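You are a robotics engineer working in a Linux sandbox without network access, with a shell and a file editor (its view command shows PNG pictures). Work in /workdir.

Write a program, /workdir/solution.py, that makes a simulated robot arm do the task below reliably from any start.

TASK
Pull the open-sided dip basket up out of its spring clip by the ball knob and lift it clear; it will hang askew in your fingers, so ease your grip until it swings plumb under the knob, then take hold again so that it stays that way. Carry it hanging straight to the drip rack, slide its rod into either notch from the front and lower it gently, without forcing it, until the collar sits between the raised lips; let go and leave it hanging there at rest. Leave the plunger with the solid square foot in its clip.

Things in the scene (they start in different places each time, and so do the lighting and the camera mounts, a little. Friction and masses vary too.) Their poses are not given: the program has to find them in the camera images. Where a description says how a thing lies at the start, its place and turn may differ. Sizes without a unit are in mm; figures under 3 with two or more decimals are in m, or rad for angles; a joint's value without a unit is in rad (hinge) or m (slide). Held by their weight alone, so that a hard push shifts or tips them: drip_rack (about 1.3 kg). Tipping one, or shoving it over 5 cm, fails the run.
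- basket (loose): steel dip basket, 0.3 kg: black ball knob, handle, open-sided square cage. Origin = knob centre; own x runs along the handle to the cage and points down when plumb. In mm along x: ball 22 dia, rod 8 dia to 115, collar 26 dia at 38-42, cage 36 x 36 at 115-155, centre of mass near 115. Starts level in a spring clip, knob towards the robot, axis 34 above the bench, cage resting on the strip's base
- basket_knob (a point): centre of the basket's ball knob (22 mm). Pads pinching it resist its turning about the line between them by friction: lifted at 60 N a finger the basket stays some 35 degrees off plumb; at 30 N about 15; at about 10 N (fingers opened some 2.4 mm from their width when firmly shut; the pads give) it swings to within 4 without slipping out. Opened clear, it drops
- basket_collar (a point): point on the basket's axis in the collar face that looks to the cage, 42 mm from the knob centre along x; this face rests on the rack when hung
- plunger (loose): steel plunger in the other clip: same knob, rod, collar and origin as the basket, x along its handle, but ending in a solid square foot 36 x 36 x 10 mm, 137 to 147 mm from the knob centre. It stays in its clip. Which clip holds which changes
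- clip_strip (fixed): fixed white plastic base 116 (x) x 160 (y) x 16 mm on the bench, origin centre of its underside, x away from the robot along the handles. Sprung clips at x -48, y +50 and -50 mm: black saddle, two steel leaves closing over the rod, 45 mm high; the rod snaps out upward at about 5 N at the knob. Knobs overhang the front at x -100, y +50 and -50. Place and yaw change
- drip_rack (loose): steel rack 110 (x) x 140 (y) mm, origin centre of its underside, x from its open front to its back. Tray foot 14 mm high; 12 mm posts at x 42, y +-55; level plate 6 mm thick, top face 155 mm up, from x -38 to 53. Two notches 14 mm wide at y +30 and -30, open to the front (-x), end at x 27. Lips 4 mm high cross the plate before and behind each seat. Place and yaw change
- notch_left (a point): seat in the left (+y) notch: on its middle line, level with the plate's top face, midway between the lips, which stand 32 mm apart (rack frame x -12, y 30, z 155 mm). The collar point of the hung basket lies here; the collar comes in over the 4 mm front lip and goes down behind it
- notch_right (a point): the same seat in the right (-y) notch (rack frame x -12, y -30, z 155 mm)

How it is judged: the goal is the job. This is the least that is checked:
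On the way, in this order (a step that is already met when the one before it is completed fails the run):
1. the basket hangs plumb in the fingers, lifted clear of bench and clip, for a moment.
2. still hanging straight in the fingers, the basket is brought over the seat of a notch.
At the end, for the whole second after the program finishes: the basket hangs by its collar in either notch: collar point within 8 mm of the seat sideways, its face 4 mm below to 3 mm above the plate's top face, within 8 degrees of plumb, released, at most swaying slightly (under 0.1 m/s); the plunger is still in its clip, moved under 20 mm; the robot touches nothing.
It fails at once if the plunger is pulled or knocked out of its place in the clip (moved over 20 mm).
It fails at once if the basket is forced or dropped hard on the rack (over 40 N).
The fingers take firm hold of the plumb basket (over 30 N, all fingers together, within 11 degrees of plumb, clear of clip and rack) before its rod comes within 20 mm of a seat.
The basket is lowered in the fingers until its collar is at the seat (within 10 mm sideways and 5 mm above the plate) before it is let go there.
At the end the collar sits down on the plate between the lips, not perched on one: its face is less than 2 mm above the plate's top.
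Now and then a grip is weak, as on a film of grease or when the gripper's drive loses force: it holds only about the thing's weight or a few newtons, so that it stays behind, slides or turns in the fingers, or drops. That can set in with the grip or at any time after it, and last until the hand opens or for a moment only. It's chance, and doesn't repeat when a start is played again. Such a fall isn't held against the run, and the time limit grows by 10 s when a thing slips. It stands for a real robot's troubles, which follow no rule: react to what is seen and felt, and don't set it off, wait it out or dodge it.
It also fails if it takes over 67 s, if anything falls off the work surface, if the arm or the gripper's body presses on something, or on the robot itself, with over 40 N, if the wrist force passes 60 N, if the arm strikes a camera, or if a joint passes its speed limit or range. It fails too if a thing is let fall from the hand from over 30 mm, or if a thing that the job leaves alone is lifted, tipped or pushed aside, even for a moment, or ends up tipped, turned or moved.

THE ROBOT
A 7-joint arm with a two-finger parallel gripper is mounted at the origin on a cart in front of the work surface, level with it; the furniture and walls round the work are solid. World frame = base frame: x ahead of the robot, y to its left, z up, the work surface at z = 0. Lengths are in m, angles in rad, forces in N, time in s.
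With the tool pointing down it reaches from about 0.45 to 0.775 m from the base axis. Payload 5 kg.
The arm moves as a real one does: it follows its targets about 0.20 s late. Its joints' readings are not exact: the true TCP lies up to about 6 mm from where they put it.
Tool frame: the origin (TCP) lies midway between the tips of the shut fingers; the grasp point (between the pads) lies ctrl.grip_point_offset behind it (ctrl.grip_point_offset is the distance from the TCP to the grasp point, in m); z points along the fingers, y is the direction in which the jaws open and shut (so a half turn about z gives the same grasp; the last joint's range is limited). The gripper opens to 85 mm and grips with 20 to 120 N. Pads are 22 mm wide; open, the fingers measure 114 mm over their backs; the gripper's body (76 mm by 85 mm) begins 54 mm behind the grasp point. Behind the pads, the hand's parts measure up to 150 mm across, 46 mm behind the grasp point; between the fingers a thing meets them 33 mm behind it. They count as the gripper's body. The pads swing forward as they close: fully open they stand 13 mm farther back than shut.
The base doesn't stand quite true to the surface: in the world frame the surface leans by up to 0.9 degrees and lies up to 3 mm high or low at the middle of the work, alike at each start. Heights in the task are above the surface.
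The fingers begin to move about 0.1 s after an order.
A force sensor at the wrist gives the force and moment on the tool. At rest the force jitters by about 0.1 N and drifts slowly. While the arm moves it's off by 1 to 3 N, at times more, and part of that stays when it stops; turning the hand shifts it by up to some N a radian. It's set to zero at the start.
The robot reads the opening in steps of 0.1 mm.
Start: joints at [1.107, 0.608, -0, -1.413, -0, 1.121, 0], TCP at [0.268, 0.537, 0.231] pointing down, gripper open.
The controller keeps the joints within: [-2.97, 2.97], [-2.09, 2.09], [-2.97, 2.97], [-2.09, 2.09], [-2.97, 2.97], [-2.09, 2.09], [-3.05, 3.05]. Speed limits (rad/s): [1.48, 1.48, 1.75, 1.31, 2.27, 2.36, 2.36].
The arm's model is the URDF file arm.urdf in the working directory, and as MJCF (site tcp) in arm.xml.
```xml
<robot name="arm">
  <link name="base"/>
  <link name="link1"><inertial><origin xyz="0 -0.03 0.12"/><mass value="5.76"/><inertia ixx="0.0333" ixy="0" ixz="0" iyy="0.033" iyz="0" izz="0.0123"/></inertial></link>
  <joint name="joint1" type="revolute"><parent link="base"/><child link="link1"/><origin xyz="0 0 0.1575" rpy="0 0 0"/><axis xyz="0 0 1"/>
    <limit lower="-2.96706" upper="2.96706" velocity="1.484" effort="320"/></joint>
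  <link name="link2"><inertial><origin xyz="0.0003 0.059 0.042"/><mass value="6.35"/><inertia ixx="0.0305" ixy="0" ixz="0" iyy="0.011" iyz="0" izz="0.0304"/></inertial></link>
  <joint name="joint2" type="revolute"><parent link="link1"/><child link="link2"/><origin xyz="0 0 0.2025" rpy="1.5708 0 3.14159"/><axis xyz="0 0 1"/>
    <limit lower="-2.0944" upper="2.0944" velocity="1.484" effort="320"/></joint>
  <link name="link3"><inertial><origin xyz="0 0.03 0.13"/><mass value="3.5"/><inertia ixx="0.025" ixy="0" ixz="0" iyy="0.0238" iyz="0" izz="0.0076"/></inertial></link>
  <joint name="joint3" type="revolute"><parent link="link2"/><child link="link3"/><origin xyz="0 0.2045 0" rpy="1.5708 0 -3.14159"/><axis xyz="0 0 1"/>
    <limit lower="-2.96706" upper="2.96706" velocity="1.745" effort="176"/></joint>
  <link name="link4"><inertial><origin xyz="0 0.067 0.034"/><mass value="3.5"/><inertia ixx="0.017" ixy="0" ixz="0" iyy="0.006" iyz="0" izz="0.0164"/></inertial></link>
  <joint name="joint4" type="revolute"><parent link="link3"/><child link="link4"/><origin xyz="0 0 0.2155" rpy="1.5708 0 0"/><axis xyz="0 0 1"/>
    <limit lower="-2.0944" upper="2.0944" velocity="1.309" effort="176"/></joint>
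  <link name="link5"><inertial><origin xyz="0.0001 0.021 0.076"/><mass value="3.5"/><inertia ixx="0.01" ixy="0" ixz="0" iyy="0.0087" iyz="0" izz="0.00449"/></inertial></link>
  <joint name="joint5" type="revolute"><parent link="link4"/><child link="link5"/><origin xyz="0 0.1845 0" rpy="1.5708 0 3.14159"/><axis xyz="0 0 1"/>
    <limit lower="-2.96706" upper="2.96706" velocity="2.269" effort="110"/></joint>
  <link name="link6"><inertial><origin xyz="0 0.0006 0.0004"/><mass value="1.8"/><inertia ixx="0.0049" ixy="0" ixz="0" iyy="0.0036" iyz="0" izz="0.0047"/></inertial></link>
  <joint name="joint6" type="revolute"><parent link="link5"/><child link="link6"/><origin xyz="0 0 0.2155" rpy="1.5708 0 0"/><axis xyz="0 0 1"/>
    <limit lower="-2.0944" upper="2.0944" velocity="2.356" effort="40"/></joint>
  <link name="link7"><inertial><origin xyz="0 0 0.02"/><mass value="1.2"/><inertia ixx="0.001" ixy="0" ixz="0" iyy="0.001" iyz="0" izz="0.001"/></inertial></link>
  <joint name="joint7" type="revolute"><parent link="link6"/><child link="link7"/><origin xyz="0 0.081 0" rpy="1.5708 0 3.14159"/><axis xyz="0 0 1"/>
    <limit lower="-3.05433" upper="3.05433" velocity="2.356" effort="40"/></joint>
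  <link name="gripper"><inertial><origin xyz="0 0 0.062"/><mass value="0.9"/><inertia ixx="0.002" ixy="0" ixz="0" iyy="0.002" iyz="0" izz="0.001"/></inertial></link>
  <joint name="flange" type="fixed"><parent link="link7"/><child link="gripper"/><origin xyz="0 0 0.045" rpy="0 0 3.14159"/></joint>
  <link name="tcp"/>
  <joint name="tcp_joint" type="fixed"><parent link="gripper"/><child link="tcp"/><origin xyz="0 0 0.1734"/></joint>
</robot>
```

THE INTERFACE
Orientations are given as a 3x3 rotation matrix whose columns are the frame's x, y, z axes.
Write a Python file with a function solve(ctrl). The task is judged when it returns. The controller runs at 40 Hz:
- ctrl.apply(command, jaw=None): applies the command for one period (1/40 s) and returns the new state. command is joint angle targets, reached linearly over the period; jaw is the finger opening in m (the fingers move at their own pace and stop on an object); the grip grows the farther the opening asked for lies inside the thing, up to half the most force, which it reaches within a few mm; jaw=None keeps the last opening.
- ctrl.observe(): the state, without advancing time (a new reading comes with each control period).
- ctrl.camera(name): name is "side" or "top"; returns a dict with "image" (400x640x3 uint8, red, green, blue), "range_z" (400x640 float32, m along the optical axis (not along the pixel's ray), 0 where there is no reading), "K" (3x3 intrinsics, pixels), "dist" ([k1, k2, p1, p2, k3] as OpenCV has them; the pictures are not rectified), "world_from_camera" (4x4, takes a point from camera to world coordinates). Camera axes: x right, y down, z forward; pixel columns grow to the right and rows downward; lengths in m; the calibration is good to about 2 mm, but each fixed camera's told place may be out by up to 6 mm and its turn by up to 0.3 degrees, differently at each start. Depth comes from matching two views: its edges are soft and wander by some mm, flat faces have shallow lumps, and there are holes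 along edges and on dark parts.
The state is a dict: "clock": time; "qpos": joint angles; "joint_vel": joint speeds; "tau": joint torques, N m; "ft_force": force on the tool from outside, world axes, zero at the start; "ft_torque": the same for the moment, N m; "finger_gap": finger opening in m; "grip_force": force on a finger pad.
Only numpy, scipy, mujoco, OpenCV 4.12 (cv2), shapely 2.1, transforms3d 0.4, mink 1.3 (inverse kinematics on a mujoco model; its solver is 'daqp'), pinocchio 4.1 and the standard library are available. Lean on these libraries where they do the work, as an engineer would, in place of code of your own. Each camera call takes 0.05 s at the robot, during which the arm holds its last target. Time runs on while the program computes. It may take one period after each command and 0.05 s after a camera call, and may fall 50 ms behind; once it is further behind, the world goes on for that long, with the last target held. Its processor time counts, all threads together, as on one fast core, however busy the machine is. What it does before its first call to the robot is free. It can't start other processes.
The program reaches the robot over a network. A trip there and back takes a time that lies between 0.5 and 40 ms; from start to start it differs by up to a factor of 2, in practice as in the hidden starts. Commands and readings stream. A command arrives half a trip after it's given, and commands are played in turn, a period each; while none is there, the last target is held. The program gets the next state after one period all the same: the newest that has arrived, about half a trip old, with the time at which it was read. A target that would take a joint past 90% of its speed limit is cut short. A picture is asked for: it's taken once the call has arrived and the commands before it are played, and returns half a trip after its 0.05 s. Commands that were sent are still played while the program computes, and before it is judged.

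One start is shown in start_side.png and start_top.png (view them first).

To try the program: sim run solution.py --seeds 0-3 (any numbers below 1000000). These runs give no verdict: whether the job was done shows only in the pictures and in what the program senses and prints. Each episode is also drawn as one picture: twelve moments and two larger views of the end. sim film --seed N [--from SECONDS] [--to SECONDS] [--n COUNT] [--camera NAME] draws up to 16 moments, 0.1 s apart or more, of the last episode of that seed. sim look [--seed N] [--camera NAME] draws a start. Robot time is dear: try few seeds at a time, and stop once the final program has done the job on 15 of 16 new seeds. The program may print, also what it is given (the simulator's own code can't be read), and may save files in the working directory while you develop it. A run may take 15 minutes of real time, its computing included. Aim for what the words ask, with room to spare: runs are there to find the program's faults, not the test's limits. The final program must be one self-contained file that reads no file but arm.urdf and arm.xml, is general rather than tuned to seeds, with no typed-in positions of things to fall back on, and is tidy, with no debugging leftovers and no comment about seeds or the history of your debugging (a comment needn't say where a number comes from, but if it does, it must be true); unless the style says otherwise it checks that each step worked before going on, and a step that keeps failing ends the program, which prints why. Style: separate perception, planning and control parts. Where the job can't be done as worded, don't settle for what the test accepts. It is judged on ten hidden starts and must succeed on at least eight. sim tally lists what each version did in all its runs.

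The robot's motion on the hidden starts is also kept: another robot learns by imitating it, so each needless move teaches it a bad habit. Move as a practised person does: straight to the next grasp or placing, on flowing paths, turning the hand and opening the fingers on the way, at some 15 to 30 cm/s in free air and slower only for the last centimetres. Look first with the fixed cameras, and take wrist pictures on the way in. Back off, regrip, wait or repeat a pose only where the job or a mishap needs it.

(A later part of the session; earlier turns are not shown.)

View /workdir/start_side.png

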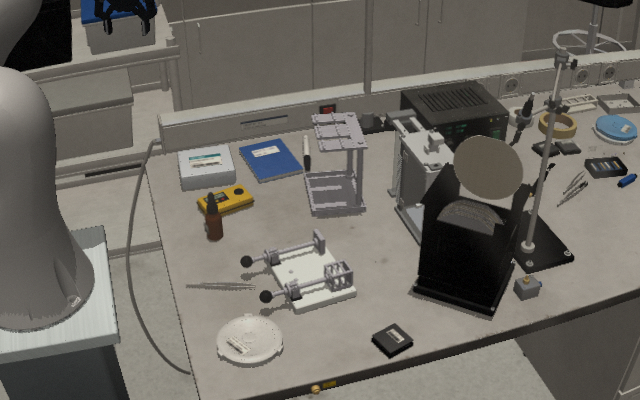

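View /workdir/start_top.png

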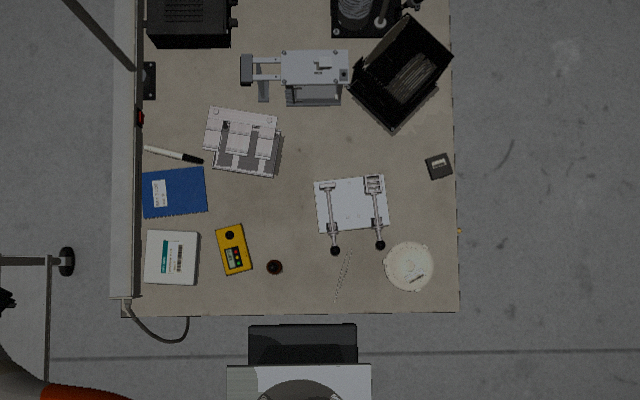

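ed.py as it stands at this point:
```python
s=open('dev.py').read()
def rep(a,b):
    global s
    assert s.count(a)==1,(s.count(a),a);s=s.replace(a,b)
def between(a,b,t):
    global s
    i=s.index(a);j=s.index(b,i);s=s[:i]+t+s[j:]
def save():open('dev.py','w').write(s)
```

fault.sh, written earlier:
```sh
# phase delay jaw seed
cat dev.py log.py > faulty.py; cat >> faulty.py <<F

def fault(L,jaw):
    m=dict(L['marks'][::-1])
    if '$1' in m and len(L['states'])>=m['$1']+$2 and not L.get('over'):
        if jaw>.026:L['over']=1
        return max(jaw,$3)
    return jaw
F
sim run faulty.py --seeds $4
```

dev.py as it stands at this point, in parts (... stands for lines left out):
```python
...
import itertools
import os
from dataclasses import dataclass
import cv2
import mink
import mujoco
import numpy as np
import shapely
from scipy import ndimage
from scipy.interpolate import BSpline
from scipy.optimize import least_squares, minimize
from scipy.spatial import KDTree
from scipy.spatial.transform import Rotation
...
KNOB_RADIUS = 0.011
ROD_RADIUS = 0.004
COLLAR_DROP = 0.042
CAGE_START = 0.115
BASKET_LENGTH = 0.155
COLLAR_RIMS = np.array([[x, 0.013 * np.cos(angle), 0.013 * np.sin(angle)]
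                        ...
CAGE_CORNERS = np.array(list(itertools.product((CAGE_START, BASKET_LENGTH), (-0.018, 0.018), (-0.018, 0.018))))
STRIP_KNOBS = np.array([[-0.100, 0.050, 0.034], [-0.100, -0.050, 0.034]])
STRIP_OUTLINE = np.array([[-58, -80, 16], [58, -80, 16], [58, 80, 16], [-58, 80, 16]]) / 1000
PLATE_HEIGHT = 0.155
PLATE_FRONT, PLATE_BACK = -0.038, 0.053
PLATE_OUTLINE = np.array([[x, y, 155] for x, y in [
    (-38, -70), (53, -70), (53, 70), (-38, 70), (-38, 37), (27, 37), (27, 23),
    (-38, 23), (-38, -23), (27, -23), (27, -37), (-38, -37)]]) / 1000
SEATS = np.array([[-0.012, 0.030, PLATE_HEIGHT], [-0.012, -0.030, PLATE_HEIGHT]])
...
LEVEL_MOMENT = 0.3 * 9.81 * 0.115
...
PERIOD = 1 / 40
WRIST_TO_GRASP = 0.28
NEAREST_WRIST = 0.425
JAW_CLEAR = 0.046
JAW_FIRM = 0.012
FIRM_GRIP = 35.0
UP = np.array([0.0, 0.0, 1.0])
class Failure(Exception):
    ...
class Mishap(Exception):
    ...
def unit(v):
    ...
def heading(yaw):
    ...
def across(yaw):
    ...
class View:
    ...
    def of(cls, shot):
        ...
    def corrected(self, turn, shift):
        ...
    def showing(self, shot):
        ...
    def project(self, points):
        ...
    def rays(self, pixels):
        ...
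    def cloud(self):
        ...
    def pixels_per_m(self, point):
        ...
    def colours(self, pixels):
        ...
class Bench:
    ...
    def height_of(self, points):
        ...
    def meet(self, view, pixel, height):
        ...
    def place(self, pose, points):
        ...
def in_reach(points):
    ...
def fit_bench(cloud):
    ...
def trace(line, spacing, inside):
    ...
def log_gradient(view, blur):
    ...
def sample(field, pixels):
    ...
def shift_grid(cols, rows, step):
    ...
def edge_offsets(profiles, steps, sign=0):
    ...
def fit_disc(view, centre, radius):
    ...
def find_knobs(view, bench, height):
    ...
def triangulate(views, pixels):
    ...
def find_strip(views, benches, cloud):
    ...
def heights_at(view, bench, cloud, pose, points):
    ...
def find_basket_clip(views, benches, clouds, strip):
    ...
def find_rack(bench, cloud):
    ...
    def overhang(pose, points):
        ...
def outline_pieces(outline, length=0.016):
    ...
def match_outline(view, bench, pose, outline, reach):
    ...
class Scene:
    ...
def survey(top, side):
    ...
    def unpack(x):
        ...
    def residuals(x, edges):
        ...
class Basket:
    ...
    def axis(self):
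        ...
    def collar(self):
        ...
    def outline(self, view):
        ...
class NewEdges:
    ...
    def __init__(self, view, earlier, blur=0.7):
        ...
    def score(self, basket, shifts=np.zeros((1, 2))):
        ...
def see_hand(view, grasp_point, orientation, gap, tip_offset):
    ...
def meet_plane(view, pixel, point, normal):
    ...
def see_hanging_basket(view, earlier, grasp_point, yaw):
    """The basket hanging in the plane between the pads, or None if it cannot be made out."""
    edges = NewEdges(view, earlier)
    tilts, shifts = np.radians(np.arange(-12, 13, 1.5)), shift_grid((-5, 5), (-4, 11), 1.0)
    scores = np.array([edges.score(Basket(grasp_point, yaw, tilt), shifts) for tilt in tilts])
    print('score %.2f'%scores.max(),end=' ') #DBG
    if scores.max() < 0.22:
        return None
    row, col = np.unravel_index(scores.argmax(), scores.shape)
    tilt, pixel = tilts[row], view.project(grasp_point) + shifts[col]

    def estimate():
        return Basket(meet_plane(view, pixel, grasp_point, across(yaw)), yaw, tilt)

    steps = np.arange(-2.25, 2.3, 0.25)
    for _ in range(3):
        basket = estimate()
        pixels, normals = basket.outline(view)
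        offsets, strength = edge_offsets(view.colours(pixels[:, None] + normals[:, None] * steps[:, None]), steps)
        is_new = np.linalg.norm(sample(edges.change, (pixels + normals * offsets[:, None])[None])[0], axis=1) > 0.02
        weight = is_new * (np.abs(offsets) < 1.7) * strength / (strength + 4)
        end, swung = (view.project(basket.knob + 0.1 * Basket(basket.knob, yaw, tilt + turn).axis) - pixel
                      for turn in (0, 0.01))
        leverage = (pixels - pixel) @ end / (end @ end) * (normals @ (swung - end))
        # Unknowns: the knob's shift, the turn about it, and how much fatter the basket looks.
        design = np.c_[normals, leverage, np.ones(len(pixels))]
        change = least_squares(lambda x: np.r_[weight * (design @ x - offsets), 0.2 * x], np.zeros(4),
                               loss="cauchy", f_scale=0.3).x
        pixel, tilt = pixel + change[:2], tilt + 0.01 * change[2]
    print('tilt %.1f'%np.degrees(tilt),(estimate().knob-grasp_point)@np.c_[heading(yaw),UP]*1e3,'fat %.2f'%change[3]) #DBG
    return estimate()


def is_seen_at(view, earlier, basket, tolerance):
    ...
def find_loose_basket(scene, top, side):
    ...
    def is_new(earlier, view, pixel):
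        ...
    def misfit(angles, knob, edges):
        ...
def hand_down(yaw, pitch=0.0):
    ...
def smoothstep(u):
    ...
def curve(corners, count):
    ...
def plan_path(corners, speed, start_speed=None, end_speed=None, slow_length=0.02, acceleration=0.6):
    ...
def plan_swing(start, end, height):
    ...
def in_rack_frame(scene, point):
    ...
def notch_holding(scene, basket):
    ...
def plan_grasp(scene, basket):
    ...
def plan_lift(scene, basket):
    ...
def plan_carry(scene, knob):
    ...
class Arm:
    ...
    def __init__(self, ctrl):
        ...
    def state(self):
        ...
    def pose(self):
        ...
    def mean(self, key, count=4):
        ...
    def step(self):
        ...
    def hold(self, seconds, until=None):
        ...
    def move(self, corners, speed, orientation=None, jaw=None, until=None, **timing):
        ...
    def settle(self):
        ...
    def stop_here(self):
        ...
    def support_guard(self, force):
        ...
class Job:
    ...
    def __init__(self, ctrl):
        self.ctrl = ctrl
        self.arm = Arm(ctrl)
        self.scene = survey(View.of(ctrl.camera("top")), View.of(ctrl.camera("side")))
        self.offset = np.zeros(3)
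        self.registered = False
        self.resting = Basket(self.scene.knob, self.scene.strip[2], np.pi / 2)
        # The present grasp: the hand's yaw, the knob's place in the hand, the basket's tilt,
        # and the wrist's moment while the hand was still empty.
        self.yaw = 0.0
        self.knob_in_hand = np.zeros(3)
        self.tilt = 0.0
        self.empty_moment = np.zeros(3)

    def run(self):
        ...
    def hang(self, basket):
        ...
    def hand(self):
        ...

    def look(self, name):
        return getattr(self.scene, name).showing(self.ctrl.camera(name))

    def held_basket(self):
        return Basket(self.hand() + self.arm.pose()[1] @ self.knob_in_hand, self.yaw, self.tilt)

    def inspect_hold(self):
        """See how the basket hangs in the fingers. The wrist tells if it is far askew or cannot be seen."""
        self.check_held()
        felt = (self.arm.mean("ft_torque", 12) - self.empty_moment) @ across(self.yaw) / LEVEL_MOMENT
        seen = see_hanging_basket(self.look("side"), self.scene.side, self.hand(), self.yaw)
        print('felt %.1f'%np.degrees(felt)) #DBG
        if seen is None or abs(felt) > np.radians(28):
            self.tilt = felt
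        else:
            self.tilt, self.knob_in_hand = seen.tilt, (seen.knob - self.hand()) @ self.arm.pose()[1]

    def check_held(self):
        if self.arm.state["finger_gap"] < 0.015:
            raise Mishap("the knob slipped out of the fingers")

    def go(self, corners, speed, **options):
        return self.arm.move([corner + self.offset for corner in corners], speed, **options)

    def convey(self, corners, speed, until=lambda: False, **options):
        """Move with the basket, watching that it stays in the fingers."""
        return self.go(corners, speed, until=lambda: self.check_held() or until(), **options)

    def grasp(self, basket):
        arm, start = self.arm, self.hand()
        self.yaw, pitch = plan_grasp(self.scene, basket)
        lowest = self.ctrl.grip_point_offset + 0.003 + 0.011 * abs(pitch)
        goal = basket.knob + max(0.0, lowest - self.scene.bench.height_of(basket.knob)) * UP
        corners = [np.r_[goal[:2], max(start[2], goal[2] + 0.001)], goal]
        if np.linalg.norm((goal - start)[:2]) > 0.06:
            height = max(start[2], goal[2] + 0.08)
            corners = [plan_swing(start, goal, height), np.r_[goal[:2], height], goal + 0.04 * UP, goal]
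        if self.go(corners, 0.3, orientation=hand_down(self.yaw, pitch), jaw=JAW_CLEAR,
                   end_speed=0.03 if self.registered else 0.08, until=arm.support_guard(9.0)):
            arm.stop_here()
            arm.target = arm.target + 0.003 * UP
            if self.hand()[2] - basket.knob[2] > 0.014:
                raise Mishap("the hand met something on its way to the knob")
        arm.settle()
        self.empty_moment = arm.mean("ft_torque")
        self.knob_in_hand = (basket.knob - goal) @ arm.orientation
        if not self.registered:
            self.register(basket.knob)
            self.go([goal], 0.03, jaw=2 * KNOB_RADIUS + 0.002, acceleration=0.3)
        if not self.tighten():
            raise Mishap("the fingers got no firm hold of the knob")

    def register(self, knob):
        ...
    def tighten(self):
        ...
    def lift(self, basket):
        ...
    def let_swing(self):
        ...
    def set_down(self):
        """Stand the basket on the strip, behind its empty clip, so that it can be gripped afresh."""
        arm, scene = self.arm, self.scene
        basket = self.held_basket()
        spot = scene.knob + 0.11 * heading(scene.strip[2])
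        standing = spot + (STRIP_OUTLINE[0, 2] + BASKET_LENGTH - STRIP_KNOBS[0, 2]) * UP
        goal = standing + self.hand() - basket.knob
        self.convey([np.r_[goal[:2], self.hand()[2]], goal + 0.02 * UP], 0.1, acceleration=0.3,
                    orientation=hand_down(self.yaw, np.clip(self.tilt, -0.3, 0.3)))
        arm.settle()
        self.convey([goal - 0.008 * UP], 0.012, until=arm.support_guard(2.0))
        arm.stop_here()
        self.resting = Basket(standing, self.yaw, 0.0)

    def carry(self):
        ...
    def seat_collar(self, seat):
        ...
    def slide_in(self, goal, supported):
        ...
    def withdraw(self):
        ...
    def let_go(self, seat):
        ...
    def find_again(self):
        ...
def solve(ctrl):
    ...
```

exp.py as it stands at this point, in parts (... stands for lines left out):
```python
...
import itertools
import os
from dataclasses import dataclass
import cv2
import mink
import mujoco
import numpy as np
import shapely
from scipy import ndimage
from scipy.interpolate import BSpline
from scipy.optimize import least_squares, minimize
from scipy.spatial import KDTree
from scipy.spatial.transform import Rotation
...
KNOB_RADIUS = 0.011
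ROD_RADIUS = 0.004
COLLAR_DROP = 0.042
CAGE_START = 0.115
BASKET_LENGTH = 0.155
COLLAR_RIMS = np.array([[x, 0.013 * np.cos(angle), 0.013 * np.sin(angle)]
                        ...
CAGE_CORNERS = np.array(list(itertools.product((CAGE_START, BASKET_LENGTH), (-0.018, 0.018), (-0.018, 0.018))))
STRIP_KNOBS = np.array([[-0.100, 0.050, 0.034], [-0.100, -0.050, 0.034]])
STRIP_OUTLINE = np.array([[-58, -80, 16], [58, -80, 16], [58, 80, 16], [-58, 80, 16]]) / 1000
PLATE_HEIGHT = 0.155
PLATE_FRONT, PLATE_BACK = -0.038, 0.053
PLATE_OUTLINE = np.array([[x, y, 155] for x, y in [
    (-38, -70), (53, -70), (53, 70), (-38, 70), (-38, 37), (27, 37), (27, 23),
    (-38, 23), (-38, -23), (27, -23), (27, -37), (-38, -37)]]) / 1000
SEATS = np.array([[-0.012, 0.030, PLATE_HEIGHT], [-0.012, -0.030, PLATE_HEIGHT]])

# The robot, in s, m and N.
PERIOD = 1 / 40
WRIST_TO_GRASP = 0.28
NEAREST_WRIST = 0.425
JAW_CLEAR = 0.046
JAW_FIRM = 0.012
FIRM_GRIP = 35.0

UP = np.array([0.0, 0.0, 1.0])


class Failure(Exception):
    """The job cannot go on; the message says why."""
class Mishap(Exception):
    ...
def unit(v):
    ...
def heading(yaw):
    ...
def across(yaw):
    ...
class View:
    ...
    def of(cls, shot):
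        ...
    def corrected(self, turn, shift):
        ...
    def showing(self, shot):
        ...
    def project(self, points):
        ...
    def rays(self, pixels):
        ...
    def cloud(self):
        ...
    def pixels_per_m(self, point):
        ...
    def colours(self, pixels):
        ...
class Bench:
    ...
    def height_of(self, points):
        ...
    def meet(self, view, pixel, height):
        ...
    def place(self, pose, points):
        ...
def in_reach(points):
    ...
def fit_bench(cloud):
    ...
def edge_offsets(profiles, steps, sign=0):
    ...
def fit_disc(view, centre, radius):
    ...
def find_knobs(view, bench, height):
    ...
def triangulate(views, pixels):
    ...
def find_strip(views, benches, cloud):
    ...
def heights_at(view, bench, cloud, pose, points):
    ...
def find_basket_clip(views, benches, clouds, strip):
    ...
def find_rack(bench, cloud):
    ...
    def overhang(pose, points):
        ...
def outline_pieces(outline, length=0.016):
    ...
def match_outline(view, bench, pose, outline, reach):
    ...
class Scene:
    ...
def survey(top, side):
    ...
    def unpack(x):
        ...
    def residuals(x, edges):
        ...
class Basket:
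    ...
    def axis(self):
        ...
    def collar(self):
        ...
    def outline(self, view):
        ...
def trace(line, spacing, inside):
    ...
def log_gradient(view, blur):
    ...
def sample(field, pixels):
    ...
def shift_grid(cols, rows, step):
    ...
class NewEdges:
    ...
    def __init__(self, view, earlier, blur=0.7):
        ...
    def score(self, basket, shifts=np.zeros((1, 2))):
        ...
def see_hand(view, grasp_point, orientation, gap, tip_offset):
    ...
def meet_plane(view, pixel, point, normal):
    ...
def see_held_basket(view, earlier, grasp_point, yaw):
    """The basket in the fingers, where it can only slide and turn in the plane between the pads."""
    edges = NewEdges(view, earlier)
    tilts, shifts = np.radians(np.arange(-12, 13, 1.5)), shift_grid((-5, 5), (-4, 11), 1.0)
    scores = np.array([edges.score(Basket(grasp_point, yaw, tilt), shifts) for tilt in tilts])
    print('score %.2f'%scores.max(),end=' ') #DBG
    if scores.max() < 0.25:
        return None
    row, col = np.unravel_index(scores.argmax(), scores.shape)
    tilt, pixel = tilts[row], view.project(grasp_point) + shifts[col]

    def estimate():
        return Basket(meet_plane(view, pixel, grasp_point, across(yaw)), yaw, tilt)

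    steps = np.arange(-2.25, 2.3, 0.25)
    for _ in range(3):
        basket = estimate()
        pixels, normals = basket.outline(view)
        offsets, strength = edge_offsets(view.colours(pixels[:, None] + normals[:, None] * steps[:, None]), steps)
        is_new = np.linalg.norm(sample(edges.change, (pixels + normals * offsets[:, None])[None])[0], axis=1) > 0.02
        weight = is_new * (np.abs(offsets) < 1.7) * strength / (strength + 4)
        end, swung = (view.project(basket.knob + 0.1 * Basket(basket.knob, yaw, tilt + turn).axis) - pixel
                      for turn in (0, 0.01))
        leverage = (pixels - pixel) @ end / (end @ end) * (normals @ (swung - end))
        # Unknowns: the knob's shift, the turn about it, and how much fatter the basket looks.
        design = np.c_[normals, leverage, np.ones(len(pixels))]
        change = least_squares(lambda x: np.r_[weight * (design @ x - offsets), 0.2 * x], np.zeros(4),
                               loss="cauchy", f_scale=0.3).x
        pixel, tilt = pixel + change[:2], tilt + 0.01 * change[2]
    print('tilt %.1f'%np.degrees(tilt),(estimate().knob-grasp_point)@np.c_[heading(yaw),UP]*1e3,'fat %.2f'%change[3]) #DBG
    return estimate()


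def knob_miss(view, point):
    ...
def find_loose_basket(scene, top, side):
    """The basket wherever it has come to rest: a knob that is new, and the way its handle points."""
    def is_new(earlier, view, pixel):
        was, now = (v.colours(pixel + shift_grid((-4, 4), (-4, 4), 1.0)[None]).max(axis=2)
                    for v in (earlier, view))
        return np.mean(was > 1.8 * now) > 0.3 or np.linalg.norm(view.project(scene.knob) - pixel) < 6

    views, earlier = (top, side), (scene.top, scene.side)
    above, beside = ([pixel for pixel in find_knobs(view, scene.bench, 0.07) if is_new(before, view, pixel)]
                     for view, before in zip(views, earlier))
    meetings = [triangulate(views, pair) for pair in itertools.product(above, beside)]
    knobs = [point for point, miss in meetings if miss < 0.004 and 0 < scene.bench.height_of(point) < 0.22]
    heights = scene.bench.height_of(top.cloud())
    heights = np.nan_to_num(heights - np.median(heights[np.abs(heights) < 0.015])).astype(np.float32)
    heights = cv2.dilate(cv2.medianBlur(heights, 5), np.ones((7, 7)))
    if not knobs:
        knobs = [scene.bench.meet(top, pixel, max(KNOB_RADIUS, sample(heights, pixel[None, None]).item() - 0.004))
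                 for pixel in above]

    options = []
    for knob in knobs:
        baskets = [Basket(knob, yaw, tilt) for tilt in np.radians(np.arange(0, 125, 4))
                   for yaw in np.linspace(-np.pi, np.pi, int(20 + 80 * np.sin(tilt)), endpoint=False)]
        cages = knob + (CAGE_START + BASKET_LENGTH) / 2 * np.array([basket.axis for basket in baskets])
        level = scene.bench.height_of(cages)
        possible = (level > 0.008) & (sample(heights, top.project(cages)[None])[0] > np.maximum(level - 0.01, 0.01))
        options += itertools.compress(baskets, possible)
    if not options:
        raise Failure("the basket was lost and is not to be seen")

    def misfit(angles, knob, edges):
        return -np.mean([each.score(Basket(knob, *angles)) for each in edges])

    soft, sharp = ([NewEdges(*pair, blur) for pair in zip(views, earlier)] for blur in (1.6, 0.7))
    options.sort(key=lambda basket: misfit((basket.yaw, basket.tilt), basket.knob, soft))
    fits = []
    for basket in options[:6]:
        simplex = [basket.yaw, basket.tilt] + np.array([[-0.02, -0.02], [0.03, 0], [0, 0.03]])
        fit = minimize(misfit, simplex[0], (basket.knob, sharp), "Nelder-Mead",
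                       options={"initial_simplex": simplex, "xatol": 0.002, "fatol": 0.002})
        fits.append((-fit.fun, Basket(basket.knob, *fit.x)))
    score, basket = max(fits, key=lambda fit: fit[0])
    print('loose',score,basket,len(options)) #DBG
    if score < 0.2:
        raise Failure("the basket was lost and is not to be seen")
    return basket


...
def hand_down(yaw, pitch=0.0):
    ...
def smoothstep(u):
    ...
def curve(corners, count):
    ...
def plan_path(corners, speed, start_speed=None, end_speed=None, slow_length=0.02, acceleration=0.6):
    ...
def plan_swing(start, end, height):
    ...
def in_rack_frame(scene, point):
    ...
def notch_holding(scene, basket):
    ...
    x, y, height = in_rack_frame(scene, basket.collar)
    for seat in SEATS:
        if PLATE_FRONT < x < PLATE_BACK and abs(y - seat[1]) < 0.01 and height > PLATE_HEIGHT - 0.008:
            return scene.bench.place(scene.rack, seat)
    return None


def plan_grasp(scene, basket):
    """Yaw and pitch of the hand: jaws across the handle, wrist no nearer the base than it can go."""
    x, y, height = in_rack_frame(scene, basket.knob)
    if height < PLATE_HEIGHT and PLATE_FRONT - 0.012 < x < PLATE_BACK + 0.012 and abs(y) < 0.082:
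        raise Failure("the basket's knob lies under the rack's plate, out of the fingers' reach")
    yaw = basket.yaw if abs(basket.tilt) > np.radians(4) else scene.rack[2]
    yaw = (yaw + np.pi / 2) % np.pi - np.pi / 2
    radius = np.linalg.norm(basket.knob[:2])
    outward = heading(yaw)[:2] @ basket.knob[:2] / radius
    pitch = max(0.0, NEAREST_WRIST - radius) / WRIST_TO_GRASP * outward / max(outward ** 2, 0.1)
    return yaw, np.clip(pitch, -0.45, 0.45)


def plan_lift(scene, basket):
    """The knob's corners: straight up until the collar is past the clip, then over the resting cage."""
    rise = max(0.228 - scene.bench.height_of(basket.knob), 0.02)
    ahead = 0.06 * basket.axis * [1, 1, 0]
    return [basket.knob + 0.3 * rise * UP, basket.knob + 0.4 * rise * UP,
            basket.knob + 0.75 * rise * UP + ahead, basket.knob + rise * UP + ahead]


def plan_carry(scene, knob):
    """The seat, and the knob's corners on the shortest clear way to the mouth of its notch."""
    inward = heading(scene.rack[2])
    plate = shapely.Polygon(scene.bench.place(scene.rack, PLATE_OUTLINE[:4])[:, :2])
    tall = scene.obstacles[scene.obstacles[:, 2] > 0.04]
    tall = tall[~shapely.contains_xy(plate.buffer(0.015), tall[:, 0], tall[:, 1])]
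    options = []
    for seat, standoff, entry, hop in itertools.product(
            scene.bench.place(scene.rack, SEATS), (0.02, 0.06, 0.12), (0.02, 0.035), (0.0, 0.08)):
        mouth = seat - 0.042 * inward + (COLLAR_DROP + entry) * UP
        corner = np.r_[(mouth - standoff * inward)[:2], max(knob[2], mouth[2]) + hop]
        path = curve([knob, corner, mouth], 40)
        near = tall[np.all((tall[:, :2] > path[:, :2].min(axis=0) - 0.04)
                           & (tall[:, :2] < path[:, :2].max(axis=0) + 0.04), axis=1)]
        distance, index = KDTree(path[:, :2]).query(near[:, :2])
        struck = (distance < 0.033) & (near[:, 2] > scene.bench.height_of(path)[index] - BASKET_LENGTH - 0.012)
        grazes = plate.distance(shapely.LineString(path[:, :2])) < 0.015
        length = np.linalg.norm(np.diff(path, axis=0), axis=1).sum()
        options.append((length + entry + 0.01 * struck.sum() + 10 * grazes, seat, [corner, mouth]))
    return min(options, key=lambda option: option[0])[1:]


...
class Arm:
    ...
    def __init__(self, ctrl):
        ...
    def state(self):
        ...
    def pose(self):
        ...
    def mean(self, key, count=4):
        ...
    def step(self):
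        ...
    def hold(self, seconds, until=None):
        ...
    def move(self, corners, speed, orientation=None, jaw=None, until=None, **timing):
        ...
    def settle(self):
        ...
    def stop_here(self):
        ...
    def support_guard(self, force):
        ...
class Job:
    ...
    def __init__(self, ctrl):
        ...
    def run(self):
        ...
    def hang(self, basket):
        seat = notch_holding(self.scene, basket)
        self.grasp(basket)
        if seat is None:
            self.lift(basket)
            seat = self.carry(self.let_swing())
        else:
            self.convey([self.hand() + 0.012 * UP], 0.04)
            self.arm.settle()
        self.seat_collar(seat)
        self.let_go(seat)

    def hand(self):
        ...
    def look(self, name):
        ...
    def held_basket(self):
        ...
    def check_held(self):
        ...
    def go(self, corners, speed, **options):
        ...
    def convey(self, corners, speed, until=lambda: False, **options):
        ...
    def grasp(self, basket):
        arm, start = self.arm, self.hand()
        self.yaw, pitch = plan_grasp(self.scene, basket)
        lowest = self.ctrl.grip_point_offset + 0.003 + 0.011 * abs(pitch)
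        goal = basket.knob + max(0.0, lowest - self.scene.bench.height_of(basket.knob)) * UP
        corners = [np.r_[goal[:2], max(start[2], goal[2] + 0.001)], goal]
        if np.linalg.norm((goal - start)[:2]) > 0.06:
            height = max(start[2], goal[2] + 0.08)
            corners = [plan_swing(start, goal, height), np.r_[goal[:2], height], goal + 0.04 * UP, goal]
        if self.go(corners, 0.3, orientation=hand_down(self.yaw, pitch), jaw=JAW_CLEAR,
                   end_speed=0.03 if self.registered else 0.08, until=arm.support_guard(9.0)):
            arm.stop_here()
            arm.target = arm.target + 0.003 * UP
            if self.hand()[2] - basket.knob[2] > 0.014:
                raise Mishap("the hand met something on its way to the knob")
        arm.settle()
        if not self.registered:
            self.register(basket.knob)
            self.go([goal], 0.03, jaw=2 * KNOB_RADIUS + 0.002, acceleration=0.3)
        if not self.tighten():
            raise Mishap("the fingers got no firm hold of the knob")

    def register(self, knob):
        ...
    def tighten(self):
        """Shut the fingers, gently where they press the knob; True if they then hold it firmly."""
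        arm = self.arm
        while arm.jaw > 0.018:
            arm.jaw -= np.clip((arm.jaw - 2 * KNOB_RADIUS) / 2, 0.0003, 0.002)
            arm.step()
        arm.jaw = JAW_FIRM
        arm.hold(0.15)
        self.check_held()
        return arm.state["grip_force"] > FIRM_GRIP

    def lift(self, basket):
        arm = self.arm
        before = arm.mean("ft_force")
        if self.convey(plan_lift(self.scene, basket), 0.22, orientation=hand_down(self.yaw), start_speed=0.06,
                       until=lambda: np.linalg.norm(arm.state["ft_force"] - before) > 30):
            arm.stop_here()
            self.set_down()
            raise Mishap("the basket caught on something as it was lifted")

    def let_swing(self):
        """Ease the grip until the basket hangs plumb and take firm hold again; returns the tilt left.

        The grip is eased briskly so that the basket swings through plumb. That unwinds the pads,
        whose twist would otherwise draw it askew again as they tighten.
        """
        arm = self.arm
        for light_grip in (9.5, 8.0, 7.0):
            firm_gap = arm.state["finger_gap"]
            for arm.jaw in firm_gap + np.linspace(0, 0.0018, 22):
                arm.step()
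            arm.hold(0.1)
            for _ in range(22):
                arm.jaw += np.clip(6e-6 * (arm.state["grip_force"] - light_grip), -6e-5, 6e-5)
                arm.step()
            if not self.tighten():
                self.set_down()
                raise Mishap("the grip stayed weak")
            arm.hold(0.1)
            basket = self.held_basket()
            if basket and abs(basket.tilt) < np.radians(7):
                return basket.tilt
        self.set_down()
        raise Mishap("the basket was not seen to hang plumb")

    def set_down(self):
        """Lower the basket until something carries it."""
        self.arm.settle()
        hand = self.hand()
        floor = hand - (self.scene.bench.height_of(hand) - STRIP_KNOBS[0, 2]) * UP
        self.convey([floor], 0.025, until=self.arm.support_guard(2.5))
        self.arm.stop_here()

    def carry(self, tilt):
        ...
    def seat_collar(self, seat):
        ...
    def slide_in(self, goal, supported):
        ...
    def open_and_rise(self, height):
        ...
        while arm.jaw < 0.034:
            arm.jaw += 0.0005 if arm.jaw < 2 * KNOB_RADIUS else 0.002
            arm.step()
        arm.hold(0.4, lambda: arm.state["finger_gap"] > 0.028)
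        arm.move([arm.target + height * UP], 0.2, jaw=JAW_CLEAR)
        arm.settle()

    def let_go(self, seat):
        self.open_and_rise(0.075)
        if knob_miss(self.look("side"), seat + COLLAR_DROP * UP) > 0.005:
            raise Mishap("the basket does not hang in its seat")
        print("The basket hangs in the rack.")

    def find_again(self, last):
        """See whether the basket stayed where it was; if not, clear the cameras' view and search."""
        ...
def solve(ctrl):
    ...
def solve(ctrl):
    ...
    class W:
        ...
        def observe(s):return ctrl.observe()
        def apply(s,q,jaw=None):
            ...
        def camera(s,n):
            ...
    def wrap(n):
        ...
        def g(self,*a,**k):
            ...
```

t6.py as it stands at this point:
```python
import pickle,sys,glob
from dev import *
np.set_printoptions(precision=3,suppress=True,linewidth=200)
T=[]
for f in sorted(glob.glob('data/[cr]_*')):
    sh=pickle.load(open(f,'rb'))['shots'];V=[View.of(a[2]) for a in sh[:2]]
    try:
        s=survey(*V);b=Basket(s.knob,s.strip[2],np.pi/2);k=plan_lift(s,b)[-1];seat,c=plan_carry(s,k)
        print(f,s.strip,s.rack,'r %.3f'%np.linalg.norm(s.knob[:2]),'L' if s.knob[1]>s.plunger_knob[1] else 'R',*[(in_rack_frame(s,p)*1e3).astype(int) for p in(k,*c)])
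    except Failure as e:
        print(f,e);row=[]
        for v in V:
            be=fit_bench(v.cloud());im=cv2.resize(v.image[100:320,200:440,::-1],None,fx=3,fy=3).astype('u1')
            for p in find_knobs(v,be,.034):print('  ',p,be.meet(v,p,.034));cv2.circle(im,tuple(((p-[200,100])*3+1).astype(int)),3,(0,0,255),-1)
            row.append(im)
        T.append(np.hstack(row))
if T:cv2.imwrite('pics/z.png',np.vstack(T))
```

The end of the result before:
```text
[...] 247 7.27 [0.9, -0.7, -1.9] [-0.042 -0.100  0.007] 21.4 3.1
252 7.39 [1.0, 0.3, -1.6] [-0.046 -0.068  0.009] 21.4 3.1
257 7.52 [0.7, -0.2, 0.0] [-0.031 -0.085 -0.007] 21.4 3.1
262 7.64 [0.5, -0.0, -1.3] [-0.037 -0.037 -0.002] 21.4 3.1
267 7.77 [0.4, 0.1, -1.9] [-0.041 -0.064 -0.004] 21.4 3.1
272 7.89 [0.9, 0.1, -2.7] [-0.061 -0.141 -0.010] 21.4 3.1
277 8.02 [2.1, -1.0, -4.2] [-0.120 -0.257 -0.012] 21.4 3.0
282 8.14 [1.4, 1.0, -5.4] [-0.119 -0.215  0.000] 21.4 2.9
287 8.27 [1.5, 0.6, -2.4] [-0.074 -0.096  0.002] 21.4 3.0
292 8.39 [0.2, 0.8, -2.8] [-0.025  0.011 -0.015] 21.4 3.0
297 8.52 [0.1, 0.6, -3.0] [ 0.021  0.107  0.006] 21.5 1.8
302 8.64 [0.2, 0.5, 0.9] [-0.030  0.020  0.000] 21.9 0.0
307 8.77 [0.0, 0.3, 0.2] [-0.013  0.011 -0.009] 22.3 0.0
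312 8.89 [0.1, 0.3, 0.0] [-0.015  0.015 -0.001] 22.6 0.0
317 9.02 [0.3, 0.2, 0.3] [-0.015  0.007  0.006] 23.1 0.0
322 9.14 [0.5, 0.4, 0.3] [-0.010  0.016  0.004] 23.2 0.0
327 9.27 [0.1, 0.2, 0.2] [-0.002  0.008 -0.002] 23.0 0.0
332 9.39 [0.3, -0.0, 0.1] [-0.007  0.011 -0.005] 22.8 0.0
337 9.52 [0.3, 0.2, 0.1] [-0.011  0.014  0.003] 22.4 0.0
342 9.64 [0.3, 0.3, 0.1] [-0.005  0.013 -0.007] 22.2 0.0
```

```bash
cd /workdir; python - <<'E'
from ed import *
rep("scores.max() < 0.22","scores.max() < 0.25")
rep("FIRM_GRIP = 35.0","FIRM_GRIP = 45.0\n# Fingertips, linkage, body and wrist as boxes: half sizes along tool x and y, then the span in tool z.\nHAND_BOXES = np.array([[13, 37, -20, 17], [22, 66, -54, -20], [42, 66, -150, -54], [68, 68, -300, -150]]) / 1000")
between("def plan_grasp","def plan_carry",'''def plan_grasp(scene, basket, tip_offset):
    """Place, yaw and pitch for the hand: jaws across the handle, within reach and clear of other things."""
    along = heading(scene.strip[2])
    vacated = shapely.LineString([scene.knob[:2], (scene.knob + BASKET_LENGTH * along)[:2]]).buffer(0.026)
    others = scene.obstacles[~shapely.contains_xy(vacated, *scene.obstacles[:, :2].T)]
    others = others[np.linalg.norm(others[:, :2] - basket.knob[:2], axis=1) < 0.22]
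    height = scene.bench.height_of(basket.knob)
    yaws = [basket.yaw] if abs(basket.tilt) > np.radians(4) else basket.yaw + np.array([0, np.pi / 2])
    yaws = sorted(((yaw + np.pi / 2) % np.pi - np.pi / 2 for yaw in yaws), key=abs)
    for pitch, yaw in itertools.product((0.0, 0.15, -0.15, 0.3, -0.3, 0.45, -0.45), yaws):
        orientation = hand_down(yaw, pitch)
        lowest = tip_offset * np.cos(pitch) + 0.011 * abs(np.sin(pitch)) + 0.002
        back = UP - orientation[:, 2]
        place = basket.knob + max(0.0, lowest - height) * back / back[2]
        wrist = np.linalg.norm(place - WRIST_TO_GRASP * orientation[:, 2] - SHOULDER)
        x, y, z = ((others - np.r_[place[:2], scene.bench.height_of(place)]) @ orientation).T
        struck = sum(np.sum((np.abs(x) < half_x) & (np.abs(y) < half_y) & (z > rear) & (z < front))
                     for half_x, half_y, rear, front in HAND_BOXES)
        print('grasp',pitch,round(wrist,3),struck) #DBG
        if WRIST_REACH[0] < wrist < WRIST_REACH[1] and struck < 25:
            return place, yaw, pitch
    raise Failure("the basket's knob is out of reach, or there is no room for the hand round it")


def plan_lift(scene, basket):
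    """The knob's corners: straight up until the collar is past the clip, then a little towards the cage."""
    top = basket.knob + 0.03 * basket.axis * [1, 1, 0]
    top[:2] *= max(1.0, 0.43 / np.linalg.norm(top[:2]))
    below = scene.obstacles[np.linalg.norm(scene.obstacles[:, :2] - top[:2], axis=1) < 0.04, 2]
    clear_height = BASKET_LENGTH + 0.018 + below.max(initial=0.055)
    rise = max(clear_height - scene.bench.height_of(basket.knob), 0.02) * UP
    return [basket.knob + 0.3 * rise, basket.knob + 0.4 * rise, top + 0.75 * rise, top + rise]


''')
rep("NEAREST_WRIST = 0.425","SHOULDER = np.array([0.0, 0.0, 0.36])\nWRIST_REACH = (0.42, 0.80)")
between("        self.yaw, pitch = plan_grasp","        corners = [np.r_[goal","        goal, self.yaw, pitch = plan_grasp(self.scene, basket, self.ctrl.grip_point_offset)\n")
rep('''        if self.go(corners, 0.3, orientation=hand_down(self.yaw, pitch), jaw=JAW_CLEAR,
                   end_speed=0.03 if self.registered else 0.08, until=arm.support_guard(9.0)):''','''        in_clip = np.linalg.norm(basket.knob - self.scene.knob) < 0.005
        end_speed, slow_length = (0.08, 0.02) if in_clip else (0.03, 0.035)
        if self.go(corners, 0.3, orientation=hand_down(self.yaw, pitch), jaw=JAW_CLEAR,
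                   end_speed=end_speed, slow_length=slow_length, until=arm.support_guard(9.0)):''')
between("    def inspect_hold","    def go(",'''    def inspect_hold(self):
        """See how the basket hangs in the fingers; if it cannot be made out, feel if it is far askew."""
        self.check_held()
        felt = (self.arm.mean("ft_torque", 12) - self.empty_moment) @ across(self.yaw) / LEVEL_MOMENT
        seen = see_hanging_basket(self.look("side"), self.scene.side, self.hand(), self.yaw)
        print('felt %.1f'%np.degrees(felt)) #DBG
        if seen:
            self.tilt, self.knob_in_hand = seen.tilt, (seen.knob - self.hand()) @ self.arm.pose()[1]
        else:
            print("The basket cannot be made out in the fingers; going by feel.")
            self.tilt = felt if abs(felt) > np.radians(18) else 0.0

    def check_held(self):
        if self.arm.state["finger_gap"] < 0.015 or self.arm.mean("grip_force") < 0.3:
            raise Mishap("the knob slipped out of the fingers")

    def grip_is_firm(self):
        return self.arm.mean("grip_force", 2) > FIRM_GRIP

''')
rep('''        return arm.state["grip_force"] > FIRM_GRIP''','''        return self.grip_is_firm() or arm.hold(0.15, self.grip_is_firm)''')
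between("    def lift(","    def let_swing",'''    def lift(self, basket):
        """Lift the basket clear; if it catches, or the grip fails while the cage still rests, lay it back."""
        arm, start, grasped = self.arm, self.hand(), self.arm.orientation
        before = arm.mean("ft_force")

        def caught():
            return np.linalg.norm(arm.state["ft_force"] - before) > 30

        def failing():
            return not self.grip_is_firm() and self.hand()[2] - start[2] < 0.10

        if self.convey(plan_lift(self.scene, basket), 0.22, orientation=hand_down(self.yaw), start_speed=0.06,
                       until=lambda: caught() or failing()):
            reason = "the basket caught on something" if caught() else "the grip went weak in the lift"
            arm.stop_here()
            self.convey([np.r_[start[:2], (start[2] + self.hand()[2]) / 2], start], 0.15, orientation=grasped,
                        end_speed=0.03, slow_length=0.035,
                        until=lambda: arm.mean("ft_force", 2)[2] > self.empty_force[2] + 2.0)
            raise Mishap(reason)

''')
rep('''        self.empty_moment = arm.mean("ft_torque")''','''        self.empty_force, self.empty_moment = arm.mean("ft_force"), arm.mean("ft_torque")''')
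rep("        self.empty_moment = np.zeros(3)","        self.empty_force = self.empty_moment = np.zeros(3)")
rep("the wrist's moment while","the wrist's readings while")
between("    def let_swing","    def set_down",'''    def let_swing(self):
        """Ease the grip until the basket hangs plumb, and take firm hold again."""
        for light_grip in (9.5, 8.0, 7.0):
            if self.grip_is_firm():
                self.ease(light_grip)
                self.tighten()
                self.arm.hold(0.1)
            self.inspect_hold()
            if not self.grip_is_firm():
                self.set_down(pitch=0.0)
                raise Mishap("the grip went weak")
            if abs(self.tilt) < np.radians(7):
                return
        self.set_down(pitch=np.clip(self.tilt, -0.3, 0.3))
        raise Mishap("the basket did not come to hang plumb")

    def ease(self, light_grip):
        """Slacken briskly, so that the basket swings through plumb and does not creep to a stop short of it."""
        arm = self.arm
        for jaw in arm.state["finger_gap"] + np.linspace(0, 0.0018, 25):
            arm.jaw = min(jaw, 2 * KNOB_RADIUS - 0.0011)
            arm.step()
        arm.hold(0.1)
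        for _ in range(22):
            arm.jaw += np.clip(6e-6 * (arm.state["grip_force"] - light_grip), -6e-5, 6e-5)
            arm.step()
            self.check_held()

''')
rep("def set_down(self):","def set_down(self, pitch):")
rep('''goal + 0.02 * UP], 0.1, acceleration=0.3,
                    orientation=hand_down(self.yaw, np.clip(self.tilt, -0.3, 0.3)))
        arm.settle()
        self.convey([goal - 0.008 * UP], 0.012, until=arm.support_guard(2.0))
''','''goal + 0.02 * UP, goal - 0.008 * UP], 0.1,
                    orientation=hand_down(self.yaw, pitch), acceleration=0.3, end_speed=0.015, slow_length=0.024,
                    until=lambda: self.hand()[2] < goal[2] + 0.02
                    and arm.state["ft_force"][2] > self.empty_force[2])
''')
rep('''        arm = self.arm
        for _ in range(3):
            self.inspect_hold()''','''        arm = self.arm
        self.resting = Basket(seat + COLLAR_DROP * UP, self.yaw, 0.0)
        for _ in range(3):
            self.inspect_hold()''')
rep('''    def let_go(self, seat):
        self.resting = Basket(seat + COLLAR_DROP * UP, self.yaw, 0.0)
''','''    def let_go(self):
''');rep("self.let_go(seat)","self.let_go()")
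rep("    for knob in knobs:\n","    for knob in (knob for knob in knobs if scene.bench.height_of(knob) < 0.22):\n")
rep("    if score < 0.2:","    if score < 0.23:")
save()
E
cat > t6.py <<'E'
import pickle,sys,glob
from dev import *
for f in sorted(glob.glob('data/[cr]_*')):
    sh=pickle.load(open(f,'rb'))['shots'];s=survey(*[View.of(a[2]) for a in sh[:2]]);b=Basket(s.knob,s.strip[2],np.pi/2)
    print(f[7:13],plan_lift(s,b)[-1][2].round(3),end=' ');plan_grasp(s,b,.0187)
E
python t6.py | sort -u| paste - - -
(sh fault.sh lift 0 .0214 10; sh fault.sh lift 26 .0213 27;  sh fault.sh lift 30 .023 25; sh fault.sh carry 25 .023 26; sh fault.sh seat_collar 58 .022 23) | grep -v -E "^felt|1 run"
```

```text
355879 0.227 grasp 0.0 0.449 0	360464 0.227 grasp 0.0 0.521 0	360501 0.228 grasp 0.0 0.506 0
360557 0.228 grasp 0.0 0.548 0	361055 0.226 grasp 0.0 0.511 0	362664 0.229 grasp 0.0 0.556 0
363497 0.226 grasp 0.0 0.506 0	364800 0.226 grasp 0.0 0.477 0	365879 0.227 grasp 0.0 0.439 0
366970 0.228 grasp 0.0 0.464 0	368435 0.227 grasp 0.0 0.487 0	369040 0.228 grasp 0.0 0.509 0
370450 0.228 grasp 0.0 0.514 0	371332 0.228 grasp 0.0 0.501 0	372768 0.228 grasp 0.0 0.454 0
372828 0.226 grasp 0.0 0.443 0	373652 0.227 grasp 0.0 0.461 0	375527 0.227 grasp 0.0 0.439 0
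377800 0.228 grasp 0.0 0.532 0	378467 0.227 grasp 0.0 0.459 0	378469 0.227 grasp 0.0 0.435 0
383441 0.226 grasp 0.0 0.499 0	384515 0.228 grasp 0.0 0.466 0	388116 0.225 grasp 0.0 0.44 0
388415 0.227 grasp 0.0 0.442 0	389219 0.225 grasp 0.0 0.462 0	389430 0.227 grasp 0.0 0.469 0
389627 0.227 grasp 0.0 0.431 0	389757 0.228 grasp 0.0 0.529 0	389914 0.227 grasp 0.0 0.474 0
390427 0.228 grasp 0.0 0.447 0	390770 0.227 grasp 0.0 0.436 0	390808 0.229 grasp 0.0 0.515 0
391640 0.224 grasp 0.0 0.478 0	391808 0.227 grasp 0.0 0.461 0	393039 0.228 grasp 0.0 0.53 0
393968 0.228 grasp 0.0 0.503 0	395922 0.227 grasp 0.0 0.503 0	
seed 10: ran (22.06 s, 0.6 s of it while the program computed)
  peaks (forces smoothed over 0.04 s; joint_speed as a share of its limit): {'wrist_N': 6.47, 'joint_speed': 0.43}
  printed:
    grasp 0.0 0.459 0
    finger 0.21 aside -5.572500000000001 offset [ 3.9  -7.37 -3.53] yaw -0.35465784716017534
    Mishap: the grip went weak in the lift.
    knob 0.85 [ 0.49 -0.99]
    grasp 0.0 0.459 0
    score 0.47 tilt 1.1 [ 1.68 -3.01] fat -0.12
    felt -1.5
    score 0.42 tilt 1.2 [ 2.01 -4.06] fat -0.07
    felt -10.8
    contact [-0.1  -0.03 -0.78]
    knob 1.0 [-1.2   0.16]
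    The basket hangs in the rack.
    data/r_378467.pkl grasp:0 register:156 tighten:200 lift:223 find_again:301 grasp:301 tighten:353 lift:387 let_swing:455 tighten:506 carry:526 seat_collar:594 let_go:718
seed 10 drawn, picture: /workdir/pics/film_57_10.png
seed 27: ran (30.74 s, 1.61 s of it while the program computed)
  peaks (forces smoothed over 0.04 s; joint_speed as a share of its limit): {'wrist_N': 6.6, 'joint_speed': 0.4}
  printed:
    grasp 0.0 0.532 0
    finger 0.51 aside -5.295000000000001 offset [ 0.31 -5.42  0.69] yaw 0.2757520818084913
    Mishap: the grip went weak in the lift.
    knob 0.15 [-0.35 -2.08]
    loose 0.45733766091301414 Basket(knob=array([ 0.48, -0.19,  0.05]), yaw=np.float64(0.24177396410965968), tilt=np.float64(1.4449701047814987)) 104
    grasp 0.0 0.519 0
    score 0.57 tilt 0.8 [ 0.98 -4.14] fat -0.02
    felt -5.7
    score 0.57 tilt 0.2 [-0.12 -4.12] fat -0.08
    felt -8.8
    contact [-0.05 -0.01 -0.29]
    knob 1.0 [-0.5  -0.11]
    The basket hangs in the rack.
    data/r_377800.pkl grasp:0 register:177 tighten:217 lift:240 find_again:329 grasp:456 tighten:631 lift:665 let_swing:730 tighten:781 carry:801 seat_collar:892 let_go:1015
seed 27 drawn, picture: /workdir/pics/film_58_27.png
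seed 25: ran (30.71 s, 1.77 s of it while the program computed)
  peaks (forces smoothed over 0.04 s; joint_speed as a share of its limit): {'wrist_N': 6.33, 'joint_speed': 0.41}
  printed:
    grasp 0.0 0.501 0
    finger 0.40 aside -3.685500000000001 offset [ 4.69 -5.69 -0.45] yaw -0.35053450615499404
    Mishap: the knob slipped out of the fingers.
    knob 0.0 [ 1.28 -0.99]
    loose 0.4231540679744197 Basket(knob=array([ 0.46, -0.17,  0.05]), yaw=np.float64(-0.3586947250527082), tilt=np.float64(1.44291263385944)) 118
    grasp 0.0 0.488 0
    score 0.50 tilt 3.2 [-1.7  -3.39] fat -0.16
    felt -2.0
    score 0.53 tilt 0.9 [-1.63 -4.02] fat -0.17
    felt -19.9
    contact [-0.04 -0.02 -0.86]
    knob 0.975 [-0.35  0.14]
    The basket hangs in the rack.
    data/r_371332.pkl grasp:0 register:174 tighten:220 lift:243 find_again:330 grasp:455 tighten:627 lift:661 let_swing:726 tighten:777 carry:797 seat_collar:880 let_go:1007
seed 25 drawn, picture: /workdir/pics/film_59_25.png
seed 26: ran (17.16 s, 1.96 s of it while the program computed)
  peaks (forces smoothed over 0.04 s; joint_speed as a share of its limit): {'wrist_N': 6.59, 'joint_speed': 0.53}
  printed:
    grasp 0.0 0.487 0
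    finger 0.37 aside -8.07 offset [ 4.33 -6.78  0.85] yaw 0.5131893602875897
    score 0.50 tilt 2.3 [ 0.04 -5.27] fat -0.13
    felt -4.5
    Mishap: the knob slipped out of the fingers.
    knob 0.075 [5.67 0.85]
    loose 0.5856311288871449 Basket(knob=array([0.67, 0.03, 0.01]), yaw=np.float64(-2.7490238031531664), tilt=np.float64(1.6436838688660327)) 474
    grasp 0.0 0.669 323
    grasp 0.15 0.71 783
    grasp -0.15 0.63 82
    grasp 0.3 0.75 1188
    grasp -0.3 0.592 239
    grasp 0.45 0.789 1458
    grasp -0.45 0.558 313
    Stopped: the basket's knob is out of reach, or there is no room for the hand round it
    data/r_368435.pkl grasp:0 register:168 tighten:204 lift:227 let_swing:295 tighten:346 carry:366 find_again:434 grasp:530
seed 26 drawn, picture: /workdir/pics/film_60_26.png
seed 23: ran (25.9 s, 1.05 s of it while the program computed)
  peaks (forces smoothed over 0.04 s; joint_speed as a share of its limit): {'wrist_N': 6.69, 'joint_speed': 0.44}
  printed:
    grasp 0.0 0.454 0
    finger 0.48 aside 0.0 offset [ 4.16 -1.04  0.11] yaw -0.24458032652505723
    score 0.61 tilt 1.2 [ 0.59 -2.24] fat -0.03
    felt -3.1
    score 0.51 tilt 0.6 [-1.3 -4.2] fat -0.18
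    felt -10.7
    contact [-0.87 -0.03  7.05]
    The collar did not come down between the lips; lifting it to aim again.
    Mishap: the knob slipped out of the fingers.
    knob 1.0 [-0.46  1.44]
    grasp 0.0 0.596 0
    score 0.43 tilt 0.5 [ 0.08 -3.3 ] fat -0.06
    felt -2.0
    contact [-0.09 -0.01 -3.02]
    knob 1.0 [-0.72  1.73]
    The basket hangs in the rack.
    data/r_372768.pkl grasp:0 register:170 tighten:220 lift:243 let_swing:311 tighten:362 carry:382 seat_collar:460 find_again:593 grasp:593 tighten:676 seat_collar:743 let_go:850
seed 23 drawn, picture: /workdir/pics/film_61_23.png
```

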